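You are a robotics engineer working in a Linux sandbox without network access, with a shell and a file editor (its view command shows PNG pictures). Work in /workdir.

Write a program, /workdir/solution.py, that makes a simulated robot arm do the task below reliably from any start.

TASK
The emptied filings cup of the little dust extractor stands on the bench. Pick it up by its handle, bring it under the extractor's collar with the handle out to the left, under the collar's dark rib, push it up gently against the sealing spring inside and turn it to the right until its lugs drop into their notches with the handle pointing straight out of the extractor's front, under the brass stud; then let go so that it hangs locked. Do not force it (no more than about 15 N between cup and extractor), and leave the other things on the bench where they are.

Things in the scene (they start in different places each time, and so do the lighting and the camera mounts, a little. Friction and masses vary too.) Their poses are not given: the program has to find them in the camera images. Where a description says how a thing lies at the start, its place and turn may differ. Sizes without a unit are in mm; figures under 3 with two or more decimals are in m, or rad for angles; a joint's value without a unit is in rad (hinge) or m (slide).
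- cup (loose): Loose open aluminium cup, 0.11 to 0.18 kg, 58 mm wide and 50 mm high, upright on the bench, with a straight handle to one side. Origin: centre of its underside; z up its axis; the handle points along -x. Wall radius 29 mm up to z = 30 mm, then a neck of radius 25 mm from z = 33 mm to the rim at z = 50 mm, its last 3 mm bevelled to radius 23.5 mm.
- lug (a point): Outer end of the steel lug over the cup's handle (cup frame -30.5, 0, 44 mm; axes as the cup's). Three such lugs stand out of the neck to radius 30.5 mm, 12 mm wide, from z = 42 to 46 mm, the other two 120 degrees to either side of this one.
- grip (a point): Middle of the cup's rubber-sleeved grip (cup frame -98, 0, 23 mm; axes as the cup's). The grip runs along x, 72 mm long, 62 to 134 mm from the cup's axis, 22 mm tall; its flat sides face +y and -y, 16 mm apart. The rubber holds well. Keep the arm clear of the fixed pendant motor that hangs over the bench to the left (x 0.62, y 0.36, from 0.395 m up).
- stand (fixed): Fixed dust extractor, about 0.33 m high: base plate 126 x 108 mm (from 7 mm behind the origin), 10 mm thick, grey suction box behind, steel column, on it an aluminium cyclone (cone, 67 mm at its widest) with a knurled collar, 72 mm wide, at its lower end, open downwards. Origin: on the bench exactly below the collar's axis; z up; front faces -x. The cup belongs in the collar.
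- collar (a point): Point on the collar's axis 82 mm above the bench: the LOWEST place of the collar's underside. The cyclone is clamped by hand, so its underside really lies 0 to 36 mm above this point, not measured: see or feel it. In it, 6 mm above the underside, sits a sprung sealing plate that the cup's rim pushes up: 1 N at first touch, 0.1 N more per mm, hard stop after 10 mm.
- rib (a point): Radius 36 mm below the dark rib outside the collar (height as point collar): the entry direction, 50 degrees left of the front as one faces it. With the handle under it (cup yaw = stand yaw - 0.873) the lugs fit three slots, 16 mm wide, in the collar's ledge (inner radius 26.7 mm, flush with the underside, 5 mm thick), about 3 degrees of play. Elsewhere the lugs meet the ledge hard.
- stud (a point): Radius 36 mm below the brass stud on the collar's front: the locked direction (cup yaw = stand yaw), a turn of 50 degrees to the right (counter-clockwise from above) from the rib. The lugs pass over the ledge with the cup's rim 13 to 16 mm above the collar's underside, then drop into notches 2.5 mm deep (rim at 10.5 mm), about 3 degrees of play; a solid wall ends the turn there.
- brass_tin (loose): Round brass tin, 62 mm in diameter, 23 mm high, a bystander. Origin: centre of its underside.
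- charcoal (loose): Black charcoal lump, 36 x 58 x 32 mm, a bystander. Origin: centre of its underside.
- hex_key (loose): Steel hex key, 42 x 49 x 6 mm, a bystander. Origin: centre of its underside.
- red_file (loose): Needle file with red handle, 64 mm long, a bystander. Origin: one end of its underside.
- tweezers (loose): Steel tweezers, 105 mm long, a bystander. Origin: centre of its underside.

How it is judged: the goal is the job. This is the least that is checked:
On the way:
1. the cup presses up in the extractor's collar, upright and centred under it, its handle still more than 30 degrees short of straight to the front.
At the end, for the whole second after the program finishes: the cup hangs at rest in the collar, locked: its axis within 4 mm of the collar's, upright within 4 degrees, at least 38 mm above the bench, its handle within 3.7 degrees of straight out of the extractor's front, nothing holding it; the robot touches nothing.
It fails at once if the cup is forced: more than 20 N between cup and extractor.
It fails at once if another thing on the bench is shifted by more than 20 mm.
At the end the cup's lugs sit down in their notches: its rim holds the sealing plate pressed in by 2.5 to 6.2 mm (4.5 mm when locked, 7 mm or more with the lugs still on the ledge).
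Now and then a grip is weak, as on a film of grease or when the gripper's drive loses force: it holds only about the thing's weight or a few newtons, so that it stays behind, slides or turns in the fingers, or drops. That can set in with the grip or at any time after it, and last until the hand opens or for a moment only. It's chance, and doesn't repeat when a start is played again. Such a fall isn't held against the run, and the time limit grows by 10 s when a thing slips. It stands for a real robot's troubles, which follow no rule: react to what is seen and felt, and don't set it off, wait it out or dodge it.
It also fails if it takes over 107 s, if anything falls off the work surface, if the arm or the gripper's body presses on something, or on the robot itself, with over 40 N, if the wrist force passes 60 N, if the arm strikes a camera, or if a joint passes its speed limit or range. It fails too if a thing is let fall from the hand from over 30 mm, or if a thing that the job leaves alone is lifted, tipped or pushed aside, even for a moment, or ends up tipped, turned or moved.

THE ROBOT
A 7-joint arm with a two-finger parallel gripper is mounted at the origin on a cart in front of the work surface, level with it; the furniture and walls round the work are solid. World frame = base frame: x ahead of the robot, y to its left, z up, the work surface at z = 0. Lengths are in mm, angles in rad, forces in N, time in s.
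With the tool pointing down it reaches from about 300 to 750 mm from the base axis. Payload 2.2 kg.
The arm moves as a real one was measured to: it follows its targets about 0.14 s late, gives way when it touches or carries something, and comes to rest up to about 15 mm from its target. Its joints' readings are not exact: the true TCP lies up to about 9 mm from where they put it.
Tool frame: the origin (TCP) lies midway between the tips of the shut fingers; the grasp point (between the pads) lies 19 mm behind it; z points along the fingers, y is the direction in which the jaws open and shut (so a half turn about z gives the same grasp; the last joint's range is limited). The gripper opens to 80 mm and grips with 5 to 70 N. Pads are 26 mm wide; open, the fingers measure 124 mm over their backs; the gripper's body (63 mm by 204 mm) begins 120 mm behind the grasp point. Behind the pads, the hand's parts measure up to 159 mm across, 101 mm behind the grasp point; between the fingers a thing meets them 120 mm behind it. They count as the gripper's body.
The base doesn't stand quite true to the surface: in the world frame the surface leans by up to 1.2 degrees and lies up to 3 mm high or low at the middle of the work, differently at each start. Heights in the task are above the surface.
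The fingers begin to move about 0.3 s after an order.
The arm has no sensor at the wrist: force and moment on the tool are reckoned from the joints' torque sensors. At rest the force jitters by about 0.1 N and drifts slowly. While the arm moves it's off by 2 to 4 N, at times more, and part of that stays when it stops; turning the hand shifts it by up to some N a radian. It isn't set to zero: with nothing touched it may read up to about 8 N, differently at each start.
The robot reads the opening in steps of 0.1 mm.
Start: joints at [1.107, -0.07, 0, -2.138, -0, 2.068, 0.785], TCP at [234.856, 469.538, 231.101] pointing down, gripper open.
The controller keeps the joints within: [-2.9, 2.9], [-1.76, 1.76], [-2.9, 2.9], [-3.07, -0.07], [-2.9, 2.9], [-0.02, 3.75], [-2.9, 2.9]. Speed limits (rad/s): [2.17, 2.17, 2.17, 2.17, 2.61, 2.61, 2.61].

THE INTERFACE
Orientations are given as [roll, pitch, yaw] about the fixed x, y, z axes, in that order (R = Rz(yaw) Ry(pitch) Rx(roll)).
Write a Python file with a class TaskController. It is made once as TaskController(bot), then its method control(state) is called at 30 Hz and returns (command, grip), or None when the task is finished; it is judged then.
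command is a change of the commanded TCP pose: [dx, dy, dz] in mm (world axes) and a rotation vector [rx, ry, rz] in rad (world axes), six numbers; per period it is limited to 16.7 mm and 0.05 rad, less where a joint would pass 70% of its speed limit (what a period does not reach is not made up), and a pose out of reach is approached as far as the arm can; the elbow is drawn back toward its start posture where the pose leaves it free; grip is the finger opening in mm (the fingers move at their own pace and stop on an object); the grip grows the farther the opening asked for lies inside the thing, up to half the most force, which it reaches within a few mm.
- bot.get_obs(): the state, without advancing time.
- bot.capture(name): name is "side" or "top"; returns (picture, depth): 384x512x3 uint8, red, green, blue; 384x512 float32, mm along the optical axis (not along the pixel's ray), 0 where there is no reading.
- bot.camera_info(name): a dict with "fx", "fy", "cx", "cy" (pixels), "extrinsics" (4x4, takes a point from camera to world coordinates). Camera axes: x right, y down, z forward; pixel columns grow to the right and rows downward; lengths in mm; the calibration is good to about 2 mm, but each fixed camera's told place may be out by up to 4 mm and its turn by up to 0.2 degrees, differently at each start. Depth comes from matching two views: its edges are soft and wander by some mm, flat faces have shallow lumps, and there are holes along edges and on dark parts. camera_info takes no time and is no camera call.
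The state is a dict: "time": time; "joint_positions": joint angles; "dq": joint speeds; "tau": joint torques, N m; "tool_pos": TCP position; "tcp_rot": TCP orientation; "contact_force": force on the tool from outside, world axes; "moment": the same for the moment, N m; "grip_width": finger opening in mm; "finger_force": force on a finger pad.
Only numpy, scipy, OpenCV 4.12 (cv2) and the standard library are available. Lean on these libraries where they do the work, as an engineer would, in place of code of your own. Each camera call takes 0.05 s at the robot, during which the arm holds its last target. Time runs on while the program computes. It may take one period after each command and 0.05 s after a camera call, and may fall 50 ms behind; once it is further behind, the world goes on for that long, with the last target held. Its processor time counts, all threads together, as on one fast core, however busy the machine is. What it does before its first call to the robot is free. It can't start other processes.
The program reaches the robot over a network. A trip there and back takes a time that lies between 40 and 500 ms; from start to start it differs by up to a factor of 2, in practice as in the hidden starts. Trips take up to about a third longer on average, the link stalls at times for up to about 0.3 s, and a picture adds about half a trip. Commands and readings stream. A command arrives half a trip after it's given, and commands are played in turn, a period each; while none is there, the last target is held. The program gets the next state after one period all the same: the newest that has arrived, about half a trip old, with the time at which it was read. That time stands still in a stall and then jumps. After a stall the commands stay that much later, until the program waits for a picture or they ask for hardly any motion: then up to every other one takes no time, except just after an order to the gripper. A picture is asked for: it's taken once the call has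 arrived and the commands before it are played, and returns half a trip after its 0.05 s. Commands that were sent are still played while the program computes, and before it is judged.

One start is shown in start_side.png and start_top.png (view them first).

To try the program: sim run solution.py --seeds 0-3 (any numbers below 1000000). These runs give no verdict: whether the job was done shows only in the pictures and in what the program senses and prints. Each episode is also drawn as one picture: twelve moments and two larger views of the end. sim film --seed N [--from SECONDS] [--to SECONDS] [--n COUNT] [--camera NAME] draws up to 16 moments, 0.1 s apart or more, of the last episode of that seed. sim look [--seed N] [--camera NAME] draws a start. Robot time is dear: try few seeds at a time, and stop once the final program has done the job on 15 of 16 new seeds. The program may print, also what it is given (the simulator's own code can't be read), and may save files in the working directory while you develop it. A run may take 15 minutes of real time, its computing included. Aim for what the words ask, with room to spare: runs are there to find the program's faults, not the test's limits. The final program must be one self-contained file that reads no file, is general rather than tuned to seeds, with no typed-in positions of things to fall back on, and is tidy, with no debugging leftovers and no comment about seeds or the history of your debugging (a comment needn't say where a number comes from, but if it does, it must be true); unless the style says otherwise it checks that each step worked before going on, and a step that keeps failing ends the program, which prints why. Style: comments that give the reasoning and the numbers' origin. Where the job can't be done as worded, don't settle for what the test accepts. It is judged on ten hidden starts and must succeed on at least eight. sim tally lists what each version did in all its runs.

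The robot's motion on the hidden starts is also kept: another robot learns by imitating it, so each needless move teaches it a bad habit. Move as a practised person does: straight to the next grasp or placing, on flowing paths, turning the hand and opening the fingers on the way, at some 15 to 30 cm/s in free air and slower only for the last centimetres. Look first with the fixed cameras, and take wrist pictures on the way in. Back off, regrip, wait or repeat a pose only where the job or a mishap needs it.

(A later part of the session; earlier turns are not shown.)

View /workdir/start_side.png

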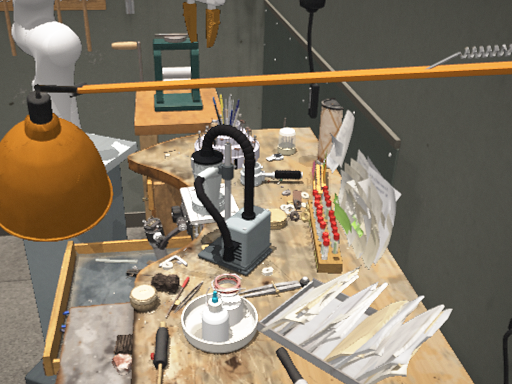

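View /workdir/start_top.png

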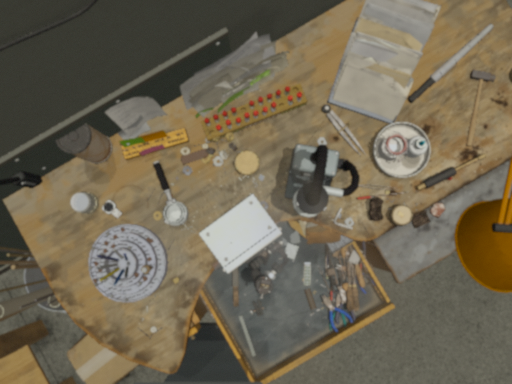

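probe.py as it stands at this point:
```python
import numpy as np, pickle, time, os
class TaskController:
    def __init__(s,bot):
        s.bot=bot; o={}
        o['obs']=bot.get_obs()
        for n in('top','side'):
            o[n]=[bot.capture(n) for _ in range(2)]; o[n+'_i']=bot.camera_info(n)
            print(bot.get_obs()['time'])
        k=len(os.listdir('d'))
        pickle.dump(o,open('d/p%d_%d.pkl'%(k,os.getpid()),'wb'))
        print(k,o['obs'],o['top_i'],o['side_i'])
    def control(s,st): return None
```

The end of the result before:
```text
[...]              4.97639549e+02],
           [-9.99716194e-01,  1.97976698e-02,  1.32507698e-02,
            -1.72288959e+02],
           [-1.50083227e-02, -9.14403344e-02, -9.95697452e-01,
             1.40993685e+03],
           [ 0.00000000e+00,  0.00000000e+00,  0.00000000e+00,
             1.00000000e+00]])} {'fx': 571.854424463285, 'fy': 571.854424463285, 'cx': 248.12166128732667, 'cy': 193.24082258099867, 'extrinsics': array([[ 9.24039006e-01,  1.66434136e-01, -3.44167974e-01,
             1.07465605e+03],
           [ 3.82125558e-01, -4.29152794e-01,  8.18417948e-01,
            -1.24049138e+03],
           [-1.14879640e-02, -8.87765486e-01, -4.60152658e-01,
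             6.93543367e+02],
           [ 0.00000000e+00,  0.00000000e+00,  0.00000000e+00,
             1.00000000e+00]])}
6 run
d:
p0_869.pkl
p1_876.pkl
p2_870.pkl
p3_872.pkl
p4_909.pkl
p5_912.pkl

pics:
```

```bash
cd /workdir; cat > viz.py <<'E'
import numpy as np,pickle,glob,cv2
def load(): return [pickle.load(open(f,'rb')) for f in sorted(glob.glob('d/p*.pkl'))]
def cloud(d,ci):
    v,u=np.mgrid[:384,:512]
    P=np.stack([(u-ci['cx'])/ci['fx']*d,(v-ci['cy'])/ci['fy']*d,d],-1)
    E=np.array(ci['extrinsics']); return P@E[:3,:3].T+E[:3,3]
def proj(P,ci):
    E=np.array(ci['extrinsics']); q=(np.asarray(P,float)-E[:3,3])@E[:3,:3]
    return np.stack([q[...,0]/q[...,2]*ci['fx']+ci['cx'],q[...,1]/q[...,2]*ci['fy']+ci['cy']],-1)
def hcol(P,d,lo=-10,hi=250):
    h=cv2.applyColorMap(np.clip((P[...,2]-lo)/(hi-lo)*255,0,255).astype('u1'),cv2.COLORMAP_TURBO); h[d==0]=0; return h
if __name__=='__main__':
    D=load()
    for n,(x0,y0,x1,y1) in dict(top=(110,110,390,270),side=(140,100,340,300)).items():
        rows=[]
        for o in D:
            im,d=o[n][0];P=cloud(d,o[n+'_i'])
            a=np.hstack([im[y0:y1,x0:x1,::-1],hcol(P,d)[y0:y1,x0:x1]])
            rows.append(cv2.resize(a,None,fx=3,fy=3,interpolation=cv2.INTER_CUBIC))
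        cv2.imwrite(n+'A.png',np.vstack(rows[:3]));cv2.imwrite(n+'B.png',np.vstack(rows[3:]))
E
python3 viz.py
```

View /workdir/topA.png

View /workdir/sideA.png

View /workdir/topB.png

View /workdir/sideB.png

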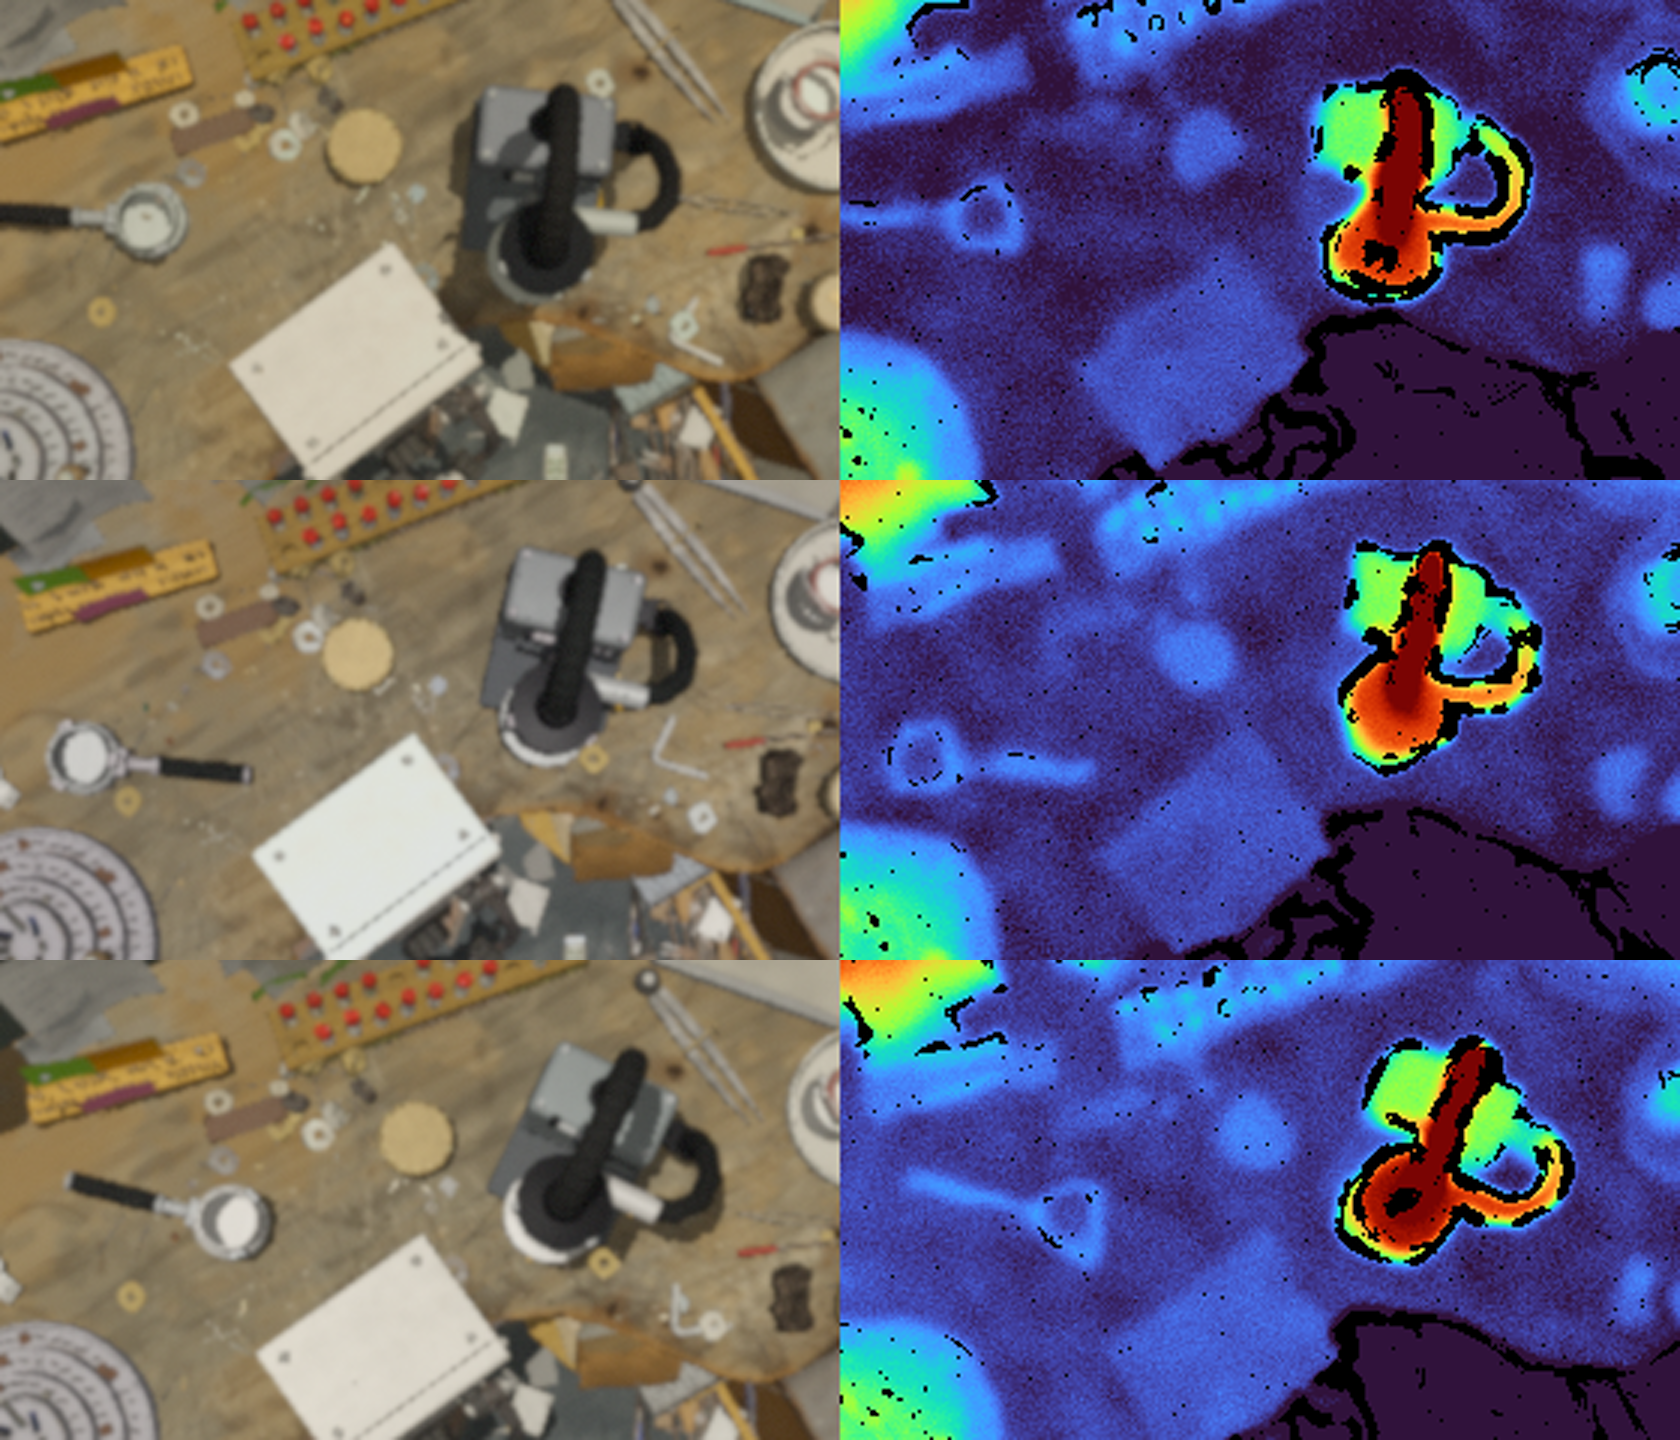

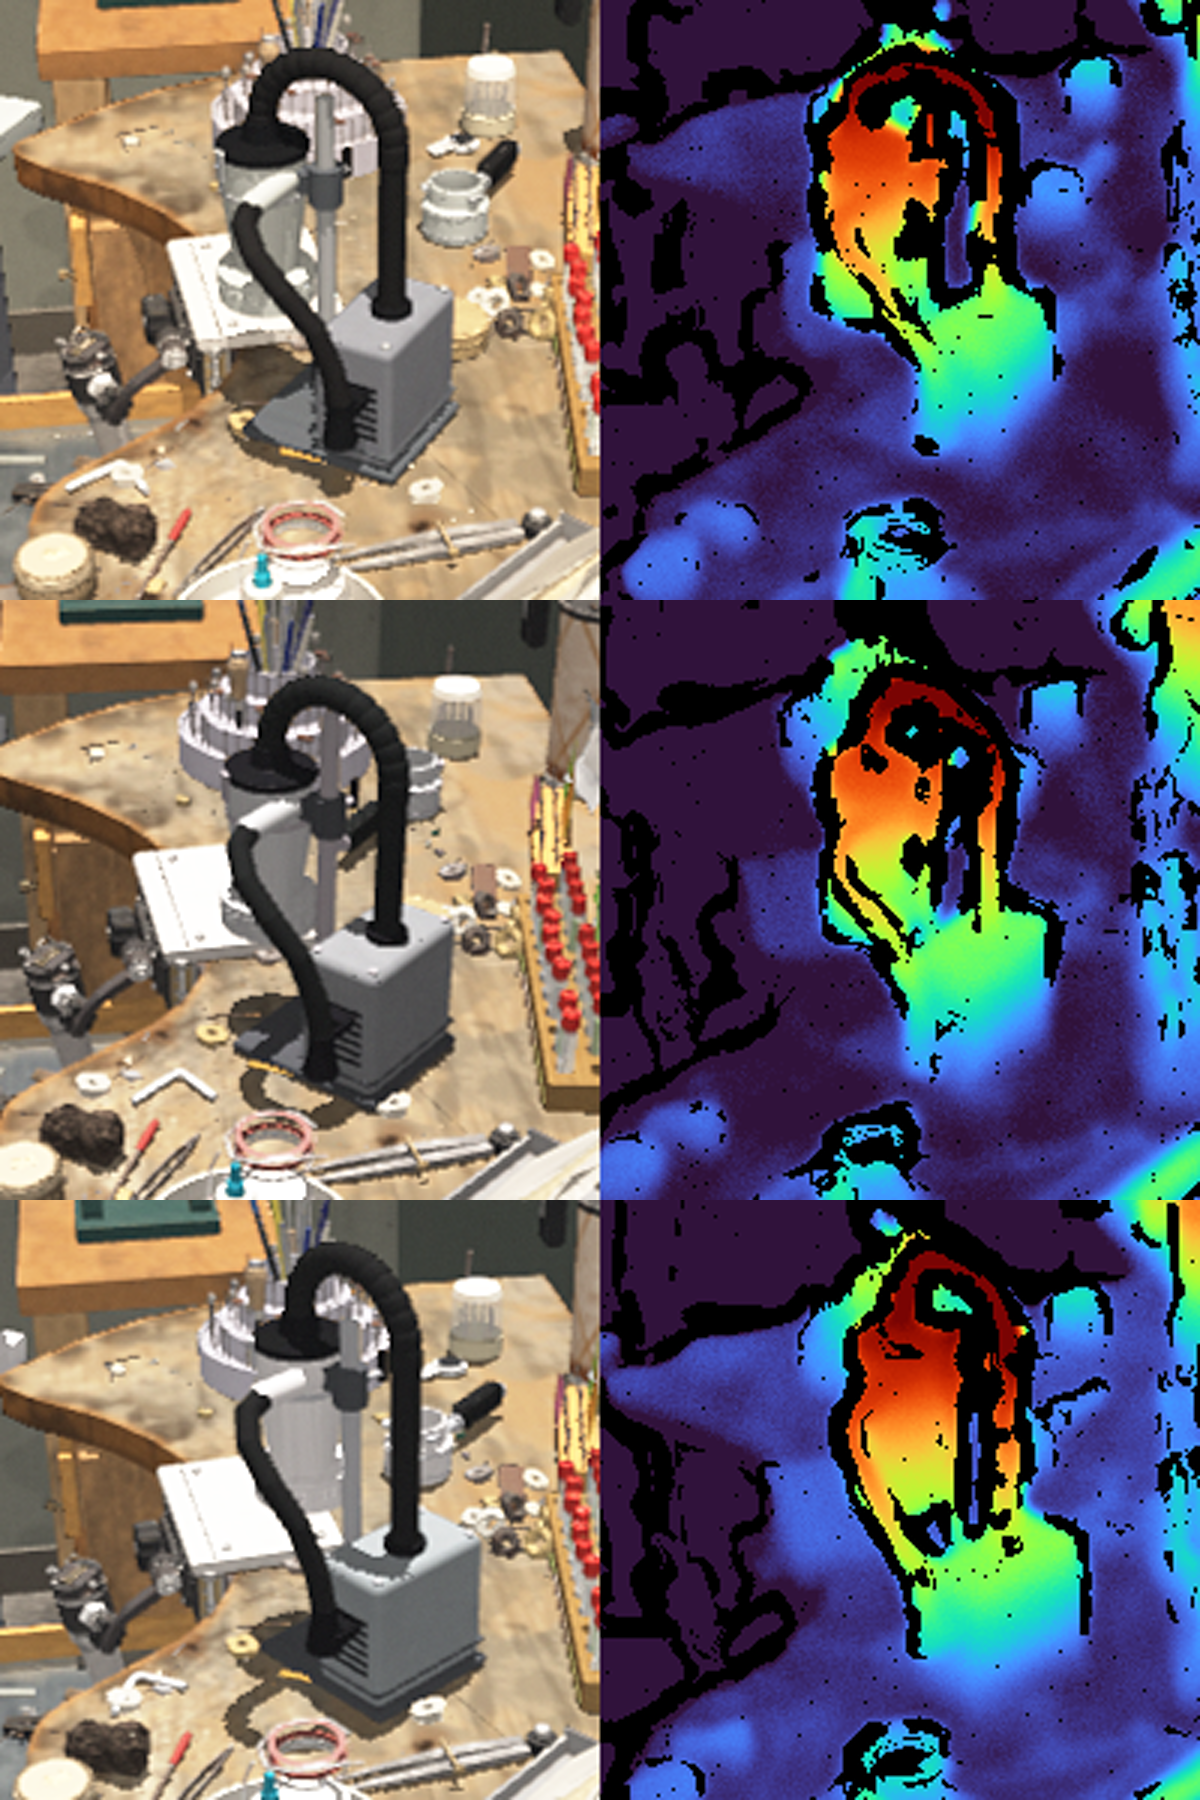

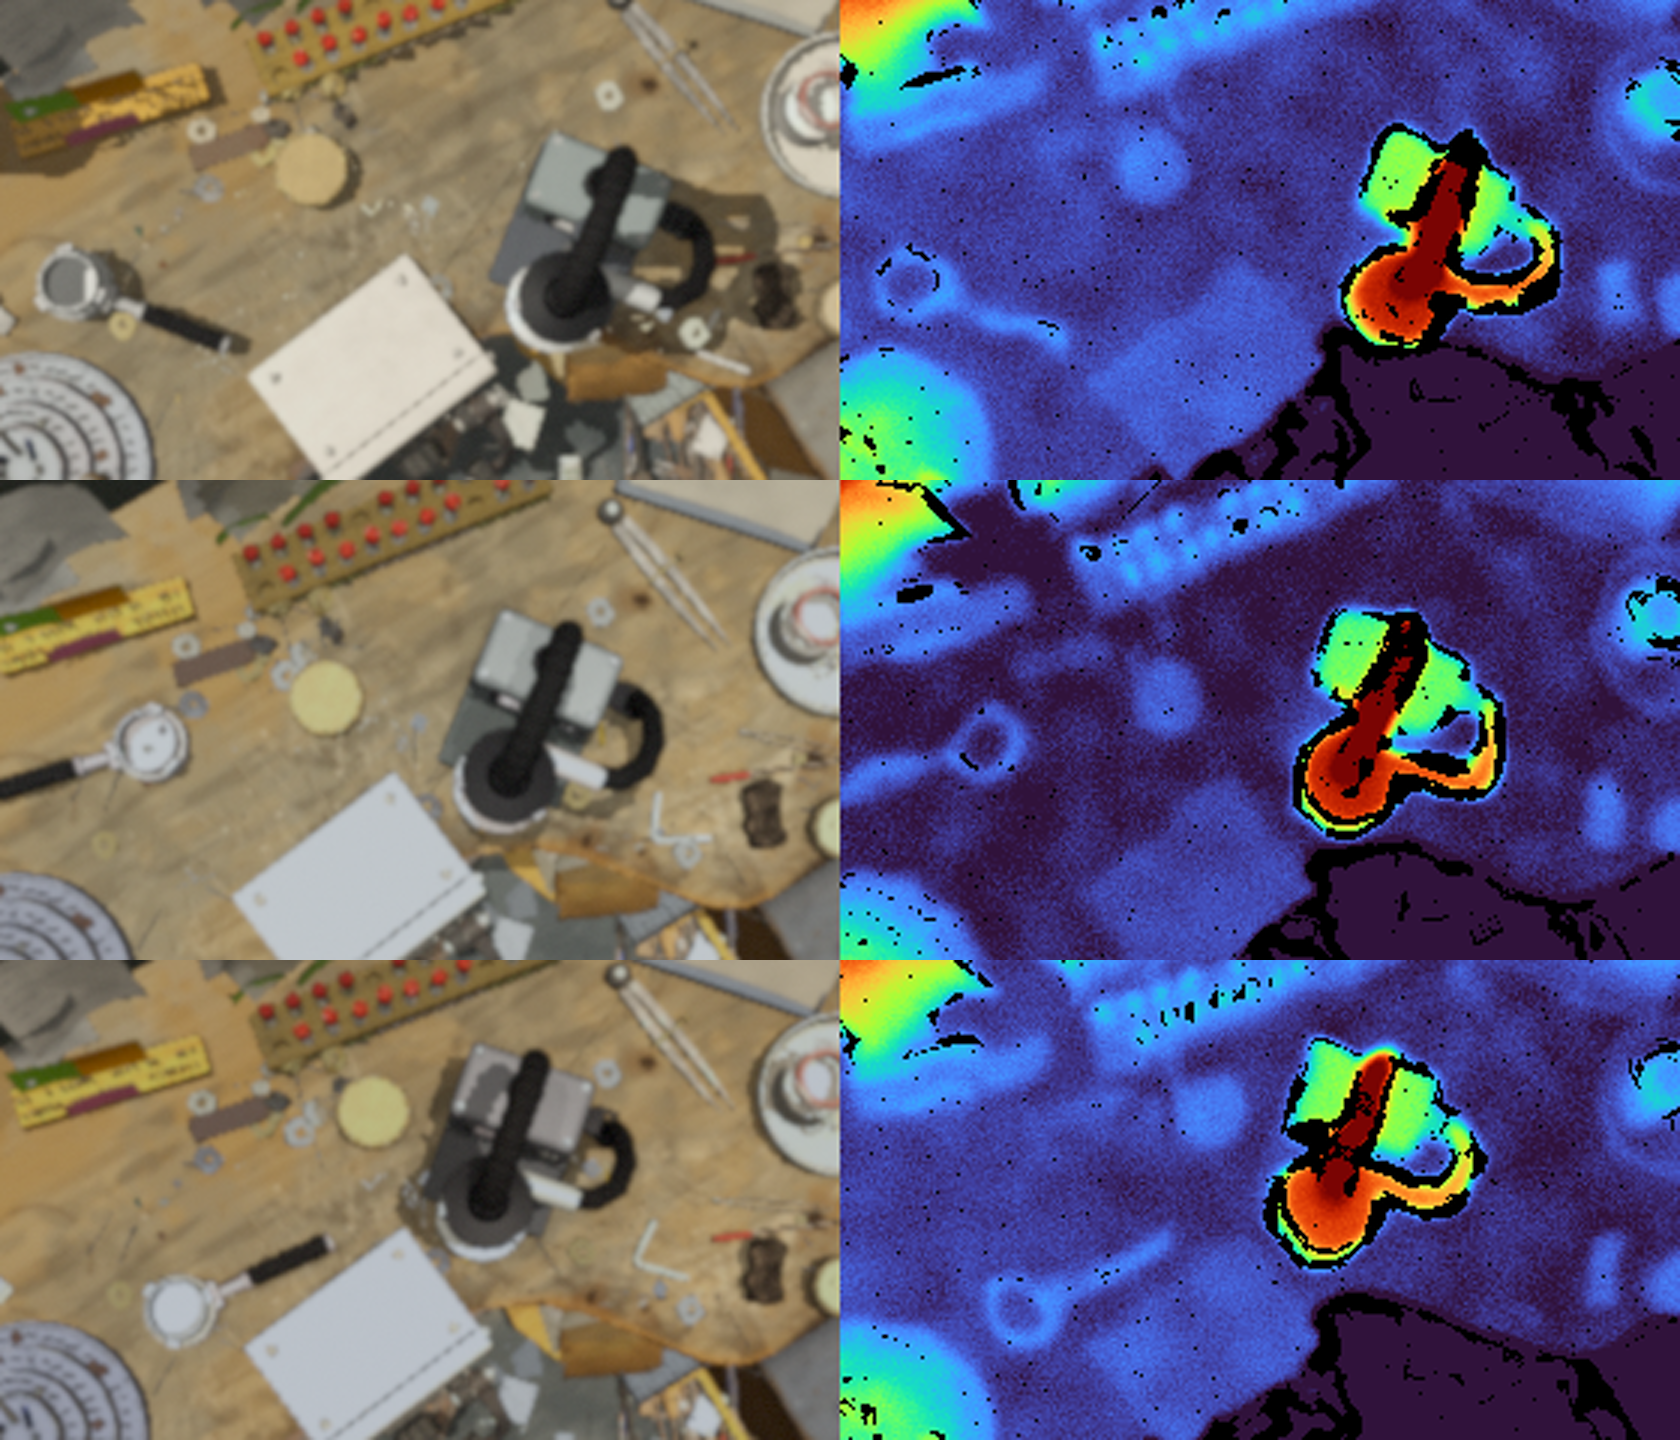

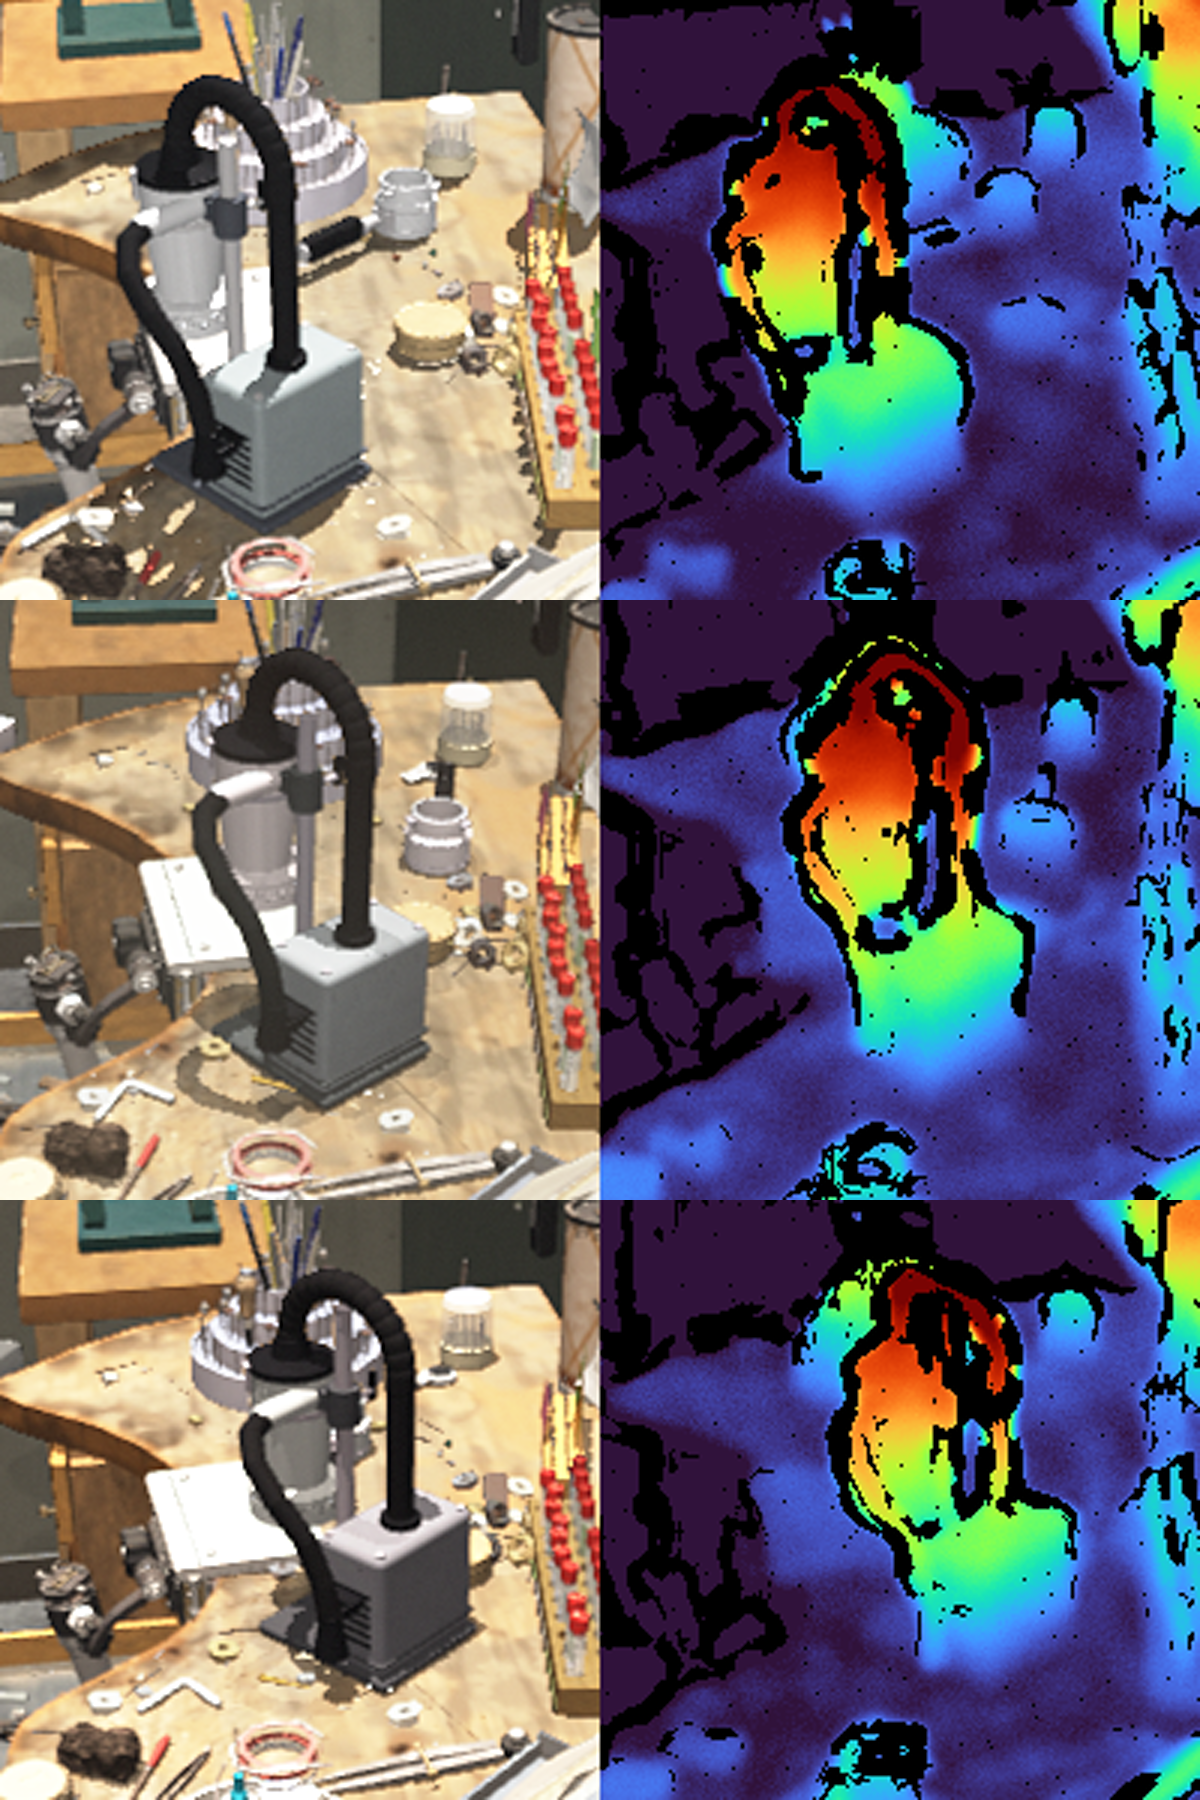

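```bash
cd /workdir; sim look --seed 0; sim film --help; sim film --seed 0 --n 2; ls -la pics; sim tally
```

```text
picture: /workdir/pics/look_1.png
usage: sim film [-h] [--seed SEED] [--from START] [--to STOP] [--n N]
                [--camera CAMERA]

options:
  -h, --help       show this help message and exit
  --seed SEED
  --from START
  --to STOP
  --n N
  --camera CAMERA
picture: /workdir/pics/part_0_0.png
total 624
drwxr-xr-x 2 agent agent   4096 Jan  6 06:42 .
drwxr-xr-x 4 agent agent   4096 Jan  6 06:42 ..
-rw-r--r-- 1 agent agent 317761 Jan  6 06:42 look_1.png
-rw-r--r-- 1 agent agent 311029 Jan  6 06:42 part_0_0.png
version 1, probe.py: 6 runs, on seeds 0-5; peak wrist force 0 N, highest fall 0 mm, largest shift of a thing to be left alone 0 mm
The program as it stands hasn't run.
```

View /workdir/pics/part_0_0.png

```bash
cd /workdir; sim look --seed 0 --camera foo; cat > v2.py <<'E'
from viz import *
D=load()
T=[];S=[]
for o in D:
    im,d=o['top'][0];P=cloud(d,o['top_i'])
    m=(P[...,2]>180)&(d>0)&(abs(P[...,0]-520)<120)&(abs(P[...,1]+170)<150)
    c=P[m].mean(0);print(c, P[m][:,2].max())
    u,v=proj(c,o['top_i']).astype(int)
    T.append(cv2.resize(im[v-45:v+40,u-42:u+43,::-1],None,fx=7,fy=7,interpolation=cv2.INTER_CUBIC))
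    u,v=proj(c-[0,0,90],o['side_i']).astype(int)
    S.append(cv2.resize(o['side'][0][0][v-85:v+80,u-45:u+65,::-1],None,fx=5,fy=5,interpolation=cv2.INTER_CUBIC))
    a,b=o['top'];print(np.std(a[0].astype(float)-b[0]),np.median(abs(a[1]-b[1])))
cv2.imwrite('t.png',np.vstack([np.hstack(T[:3]),np.hstack(T[3:])]))
cv2.imwrite('s.png',np.vstack([np.hstack(S[:3]),np.hstack(S[3:])]))
E
python3 v2.py
```

View /workdir/t.png

View /workdir/s.png

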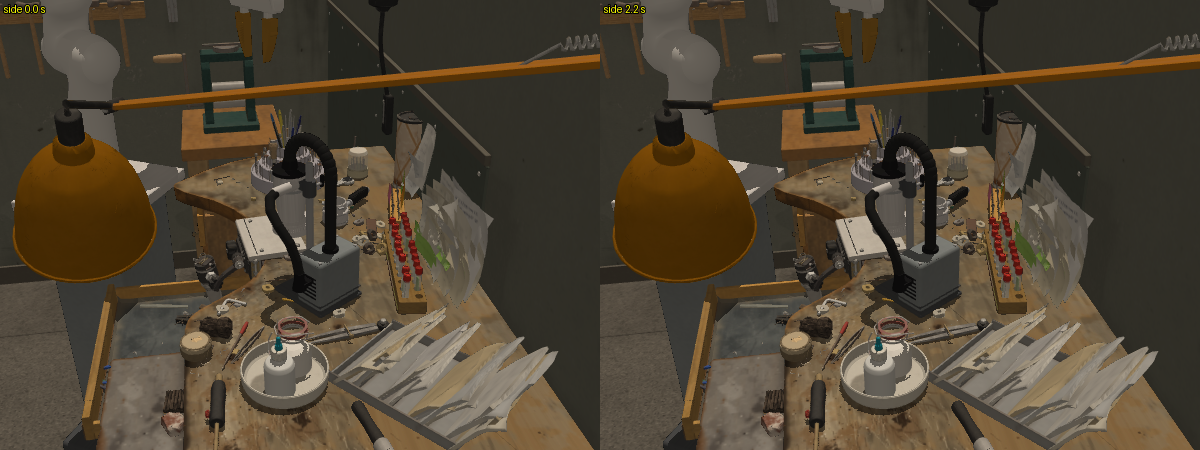

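```text
[ 606.64215846 -247.94150822  230.07986436] 293.13508127541536
1.277493971276931 4.020508
[ 614.74955914 -250.98214493  222.81211953] 282.72047535030697
1.2679579987075518 3.9559326
[ 620.2984578  -249.75504081  240.06325374] 304.70645065252984
1.228336048219145 3.8878174
[ 581.98539214 -261.10523328  245.82624878] 307.15931969696
1.2830677301171716 4.0290527
[ 600.97030514 -228.01420226  236.05387365] 302.3038589422217
1.2935627539292662 3.9153442
[ 613.64675779 -208.56141899  216.43807286] 275.7333491713373
1.3492435983950792 3.9469604
refused: cameras: side, top
```

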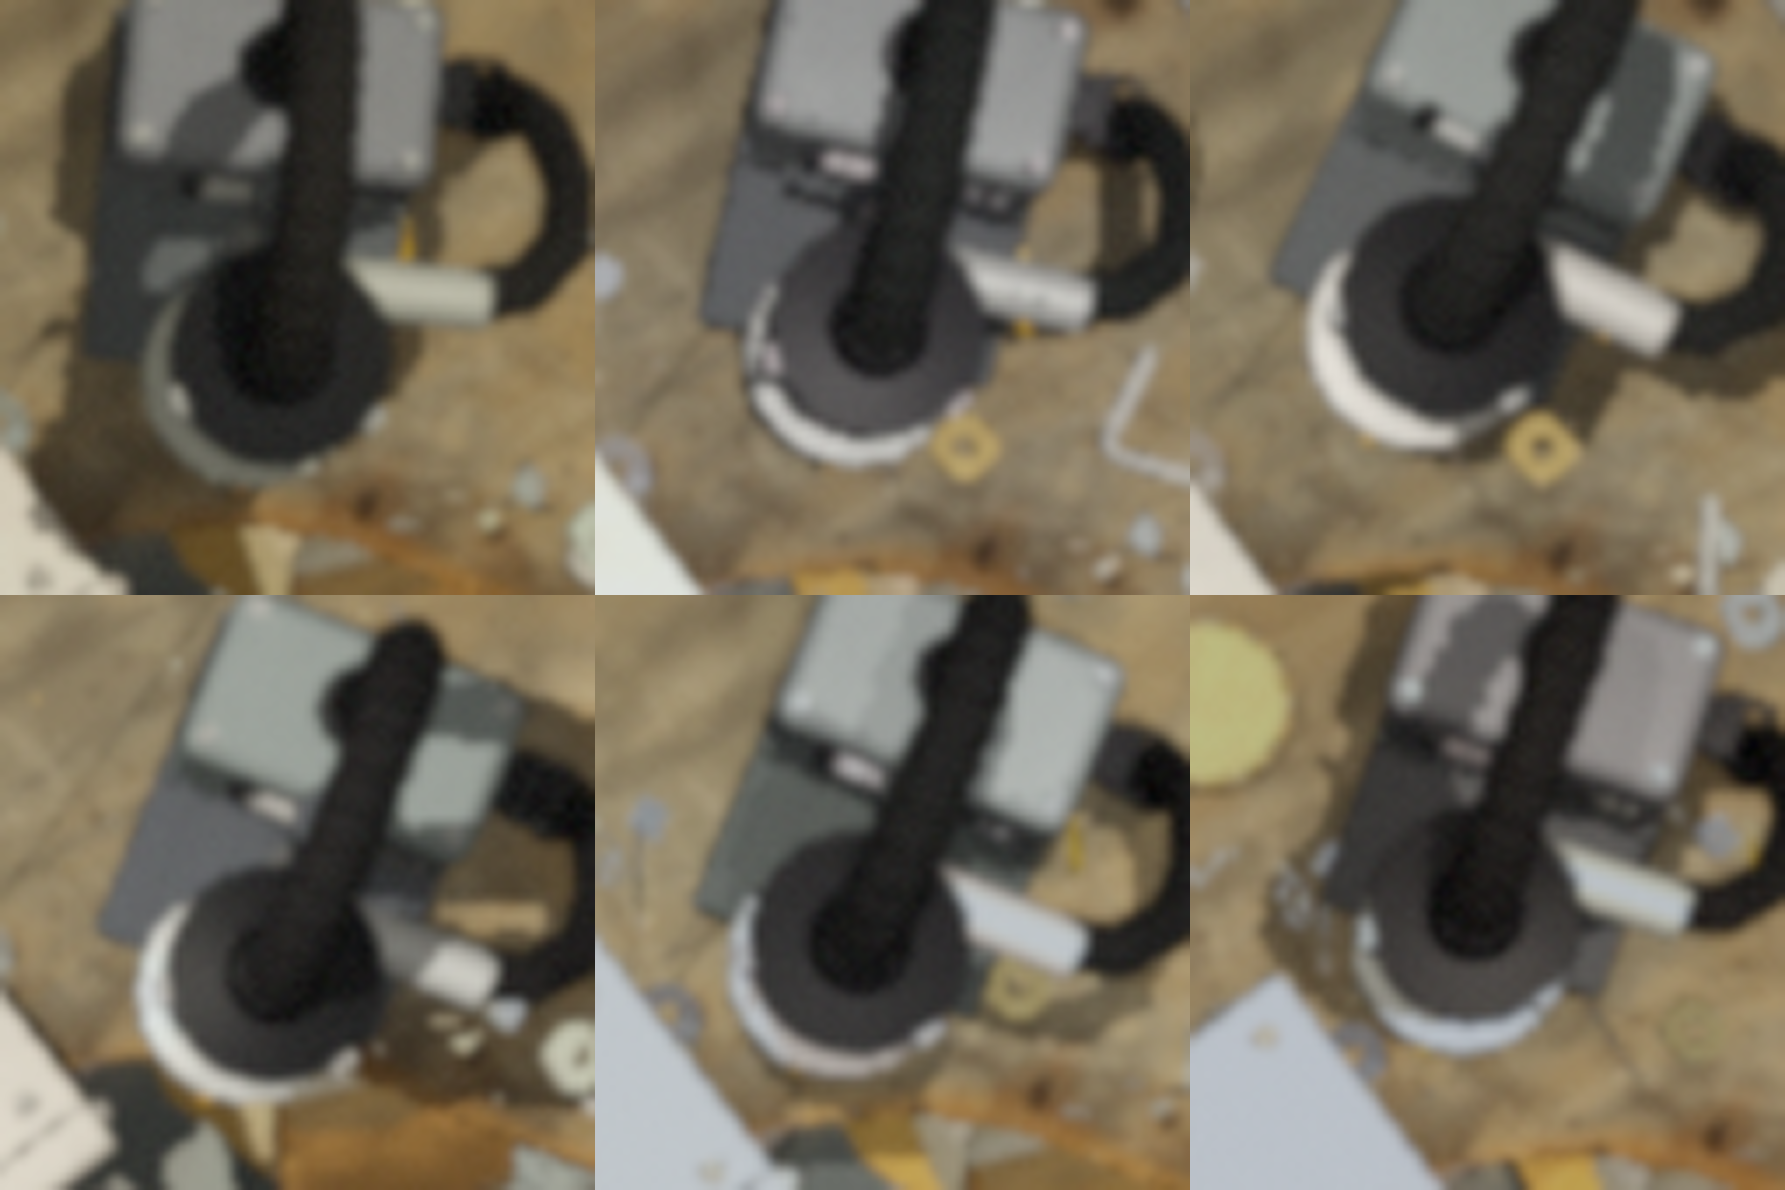

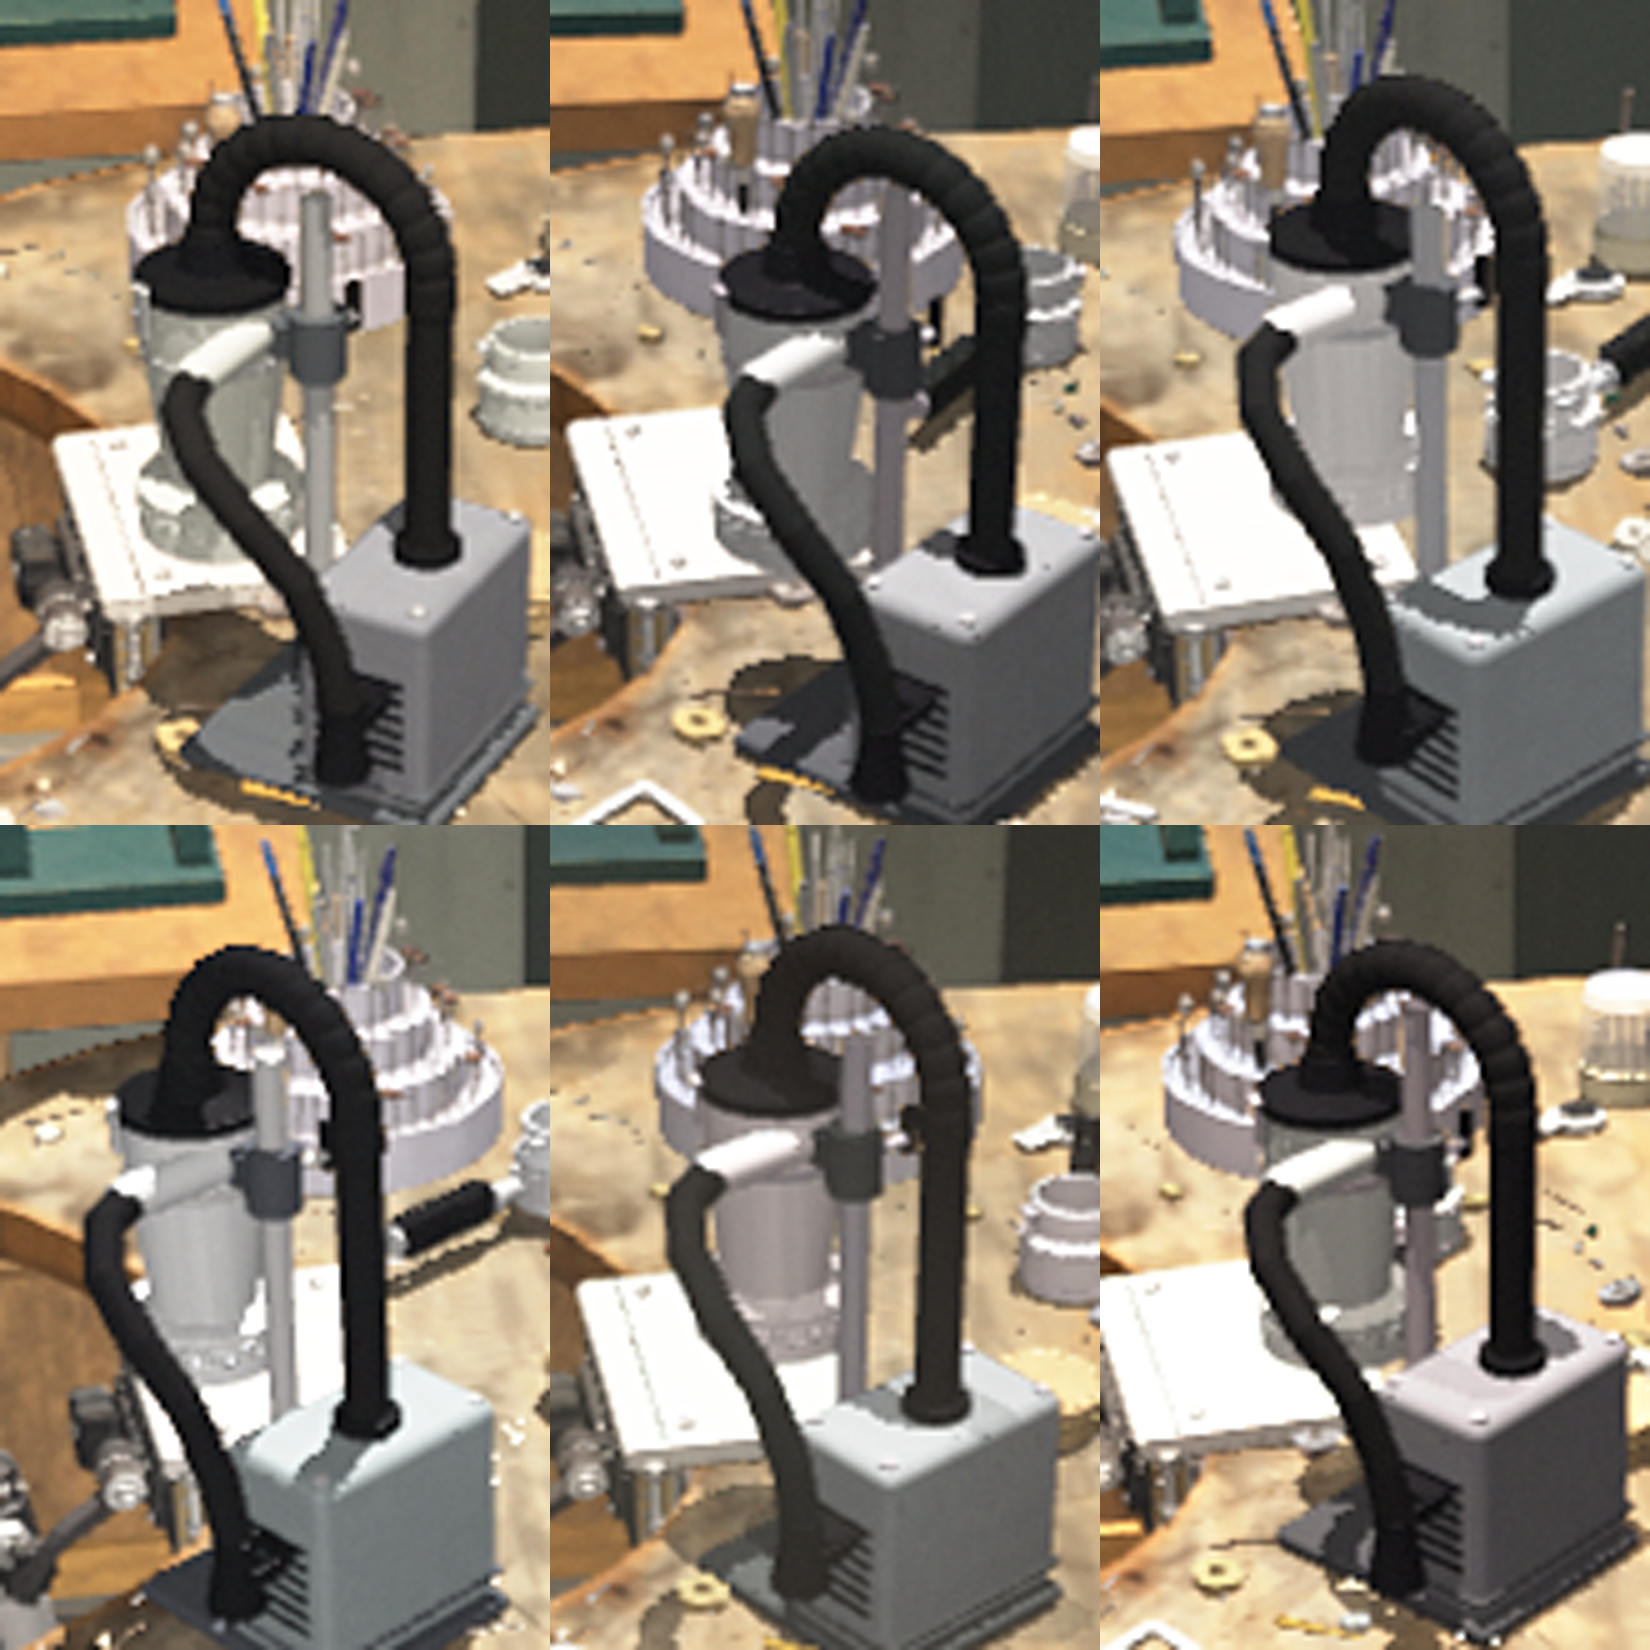

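```bash
cd /workdir; sed -i "s/print(k,o\['obs'\].*/pass/; s/'d\/p%d_%d.pkl'%(k/'d\/pz%02d_%d.pkl'%(k/; s/range(2)/range(1)/" probe.py; sim run probe.py --seeds 6-19 | grep -v peaks | tr '\n' ' '; cat > v3.py <<'E'
from viz import *
D=load()
T=[]
def ortho(im,ci,z,x0,x1,y0,y1,s):
    X,Y=np.meshgrid(np.arange(x1,x0,-s),np.arange(y1,y0,-s),indexing='ij')
    uv=proj(np.stack([X,Y,X*0+z],-1),ci).astype('f4')
    return cv2.remap(im,uv[...,0],uv[...,1],cv2.INTER_CUBIC)
for o in D:
    a=ortho(o['top'][0][0][...,::-1],o['top_i'],20,350,800,-400,400,2).copy()
    for x in range(400,800,100):
        for y in range(-300,400,100): cv2.circle(a,((400-y)//2,(800-x)//2),1,(0,0,255),-1)
    T.append(a)
cv2.imwrite('t.png',np.vstack([np.hstack(T[i:i+4]) for i in range(0,20,4)]))
E
python3 v3.py
```

View /workdir/t.png

```text
seed 6: ran (1.75 s)   printed:     0.1667     0.3917 seed 7: ran (1.73 s)   printed:     0.1667     0.3833 seed 8: ran (1.96 s)   printed:     0.225     0.575 seed 9: ran (1.8 s)   printed:     0.1917     0.4417 seed 10: ran (1.95 s)   printed:     0.2417     0.5583 seed 11: ran (1.8 s)   printed:     0.175     0.4333 seed 12: ran (1.77 s)   printed:     0.1583     0.4 seed 13: ran (1.88 s)   printed:     0.2     0.5083 seed 14: ran (1.87 s)   printed:     0.2     0.4917 seed 15: ran (1.71 s)   printed:     0.15     0.3583 seed 16: ran (1.88 s)   printed:     0.2167     0.5083 seed 17: ran (1.79 s)   printed:     0.175     0.4333 seed 18: ran (1.85 s)   printed:     0.2083     0.4833 seed 19: ran (1.97 s)   printed:     0.3     0.5833 14 run
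```

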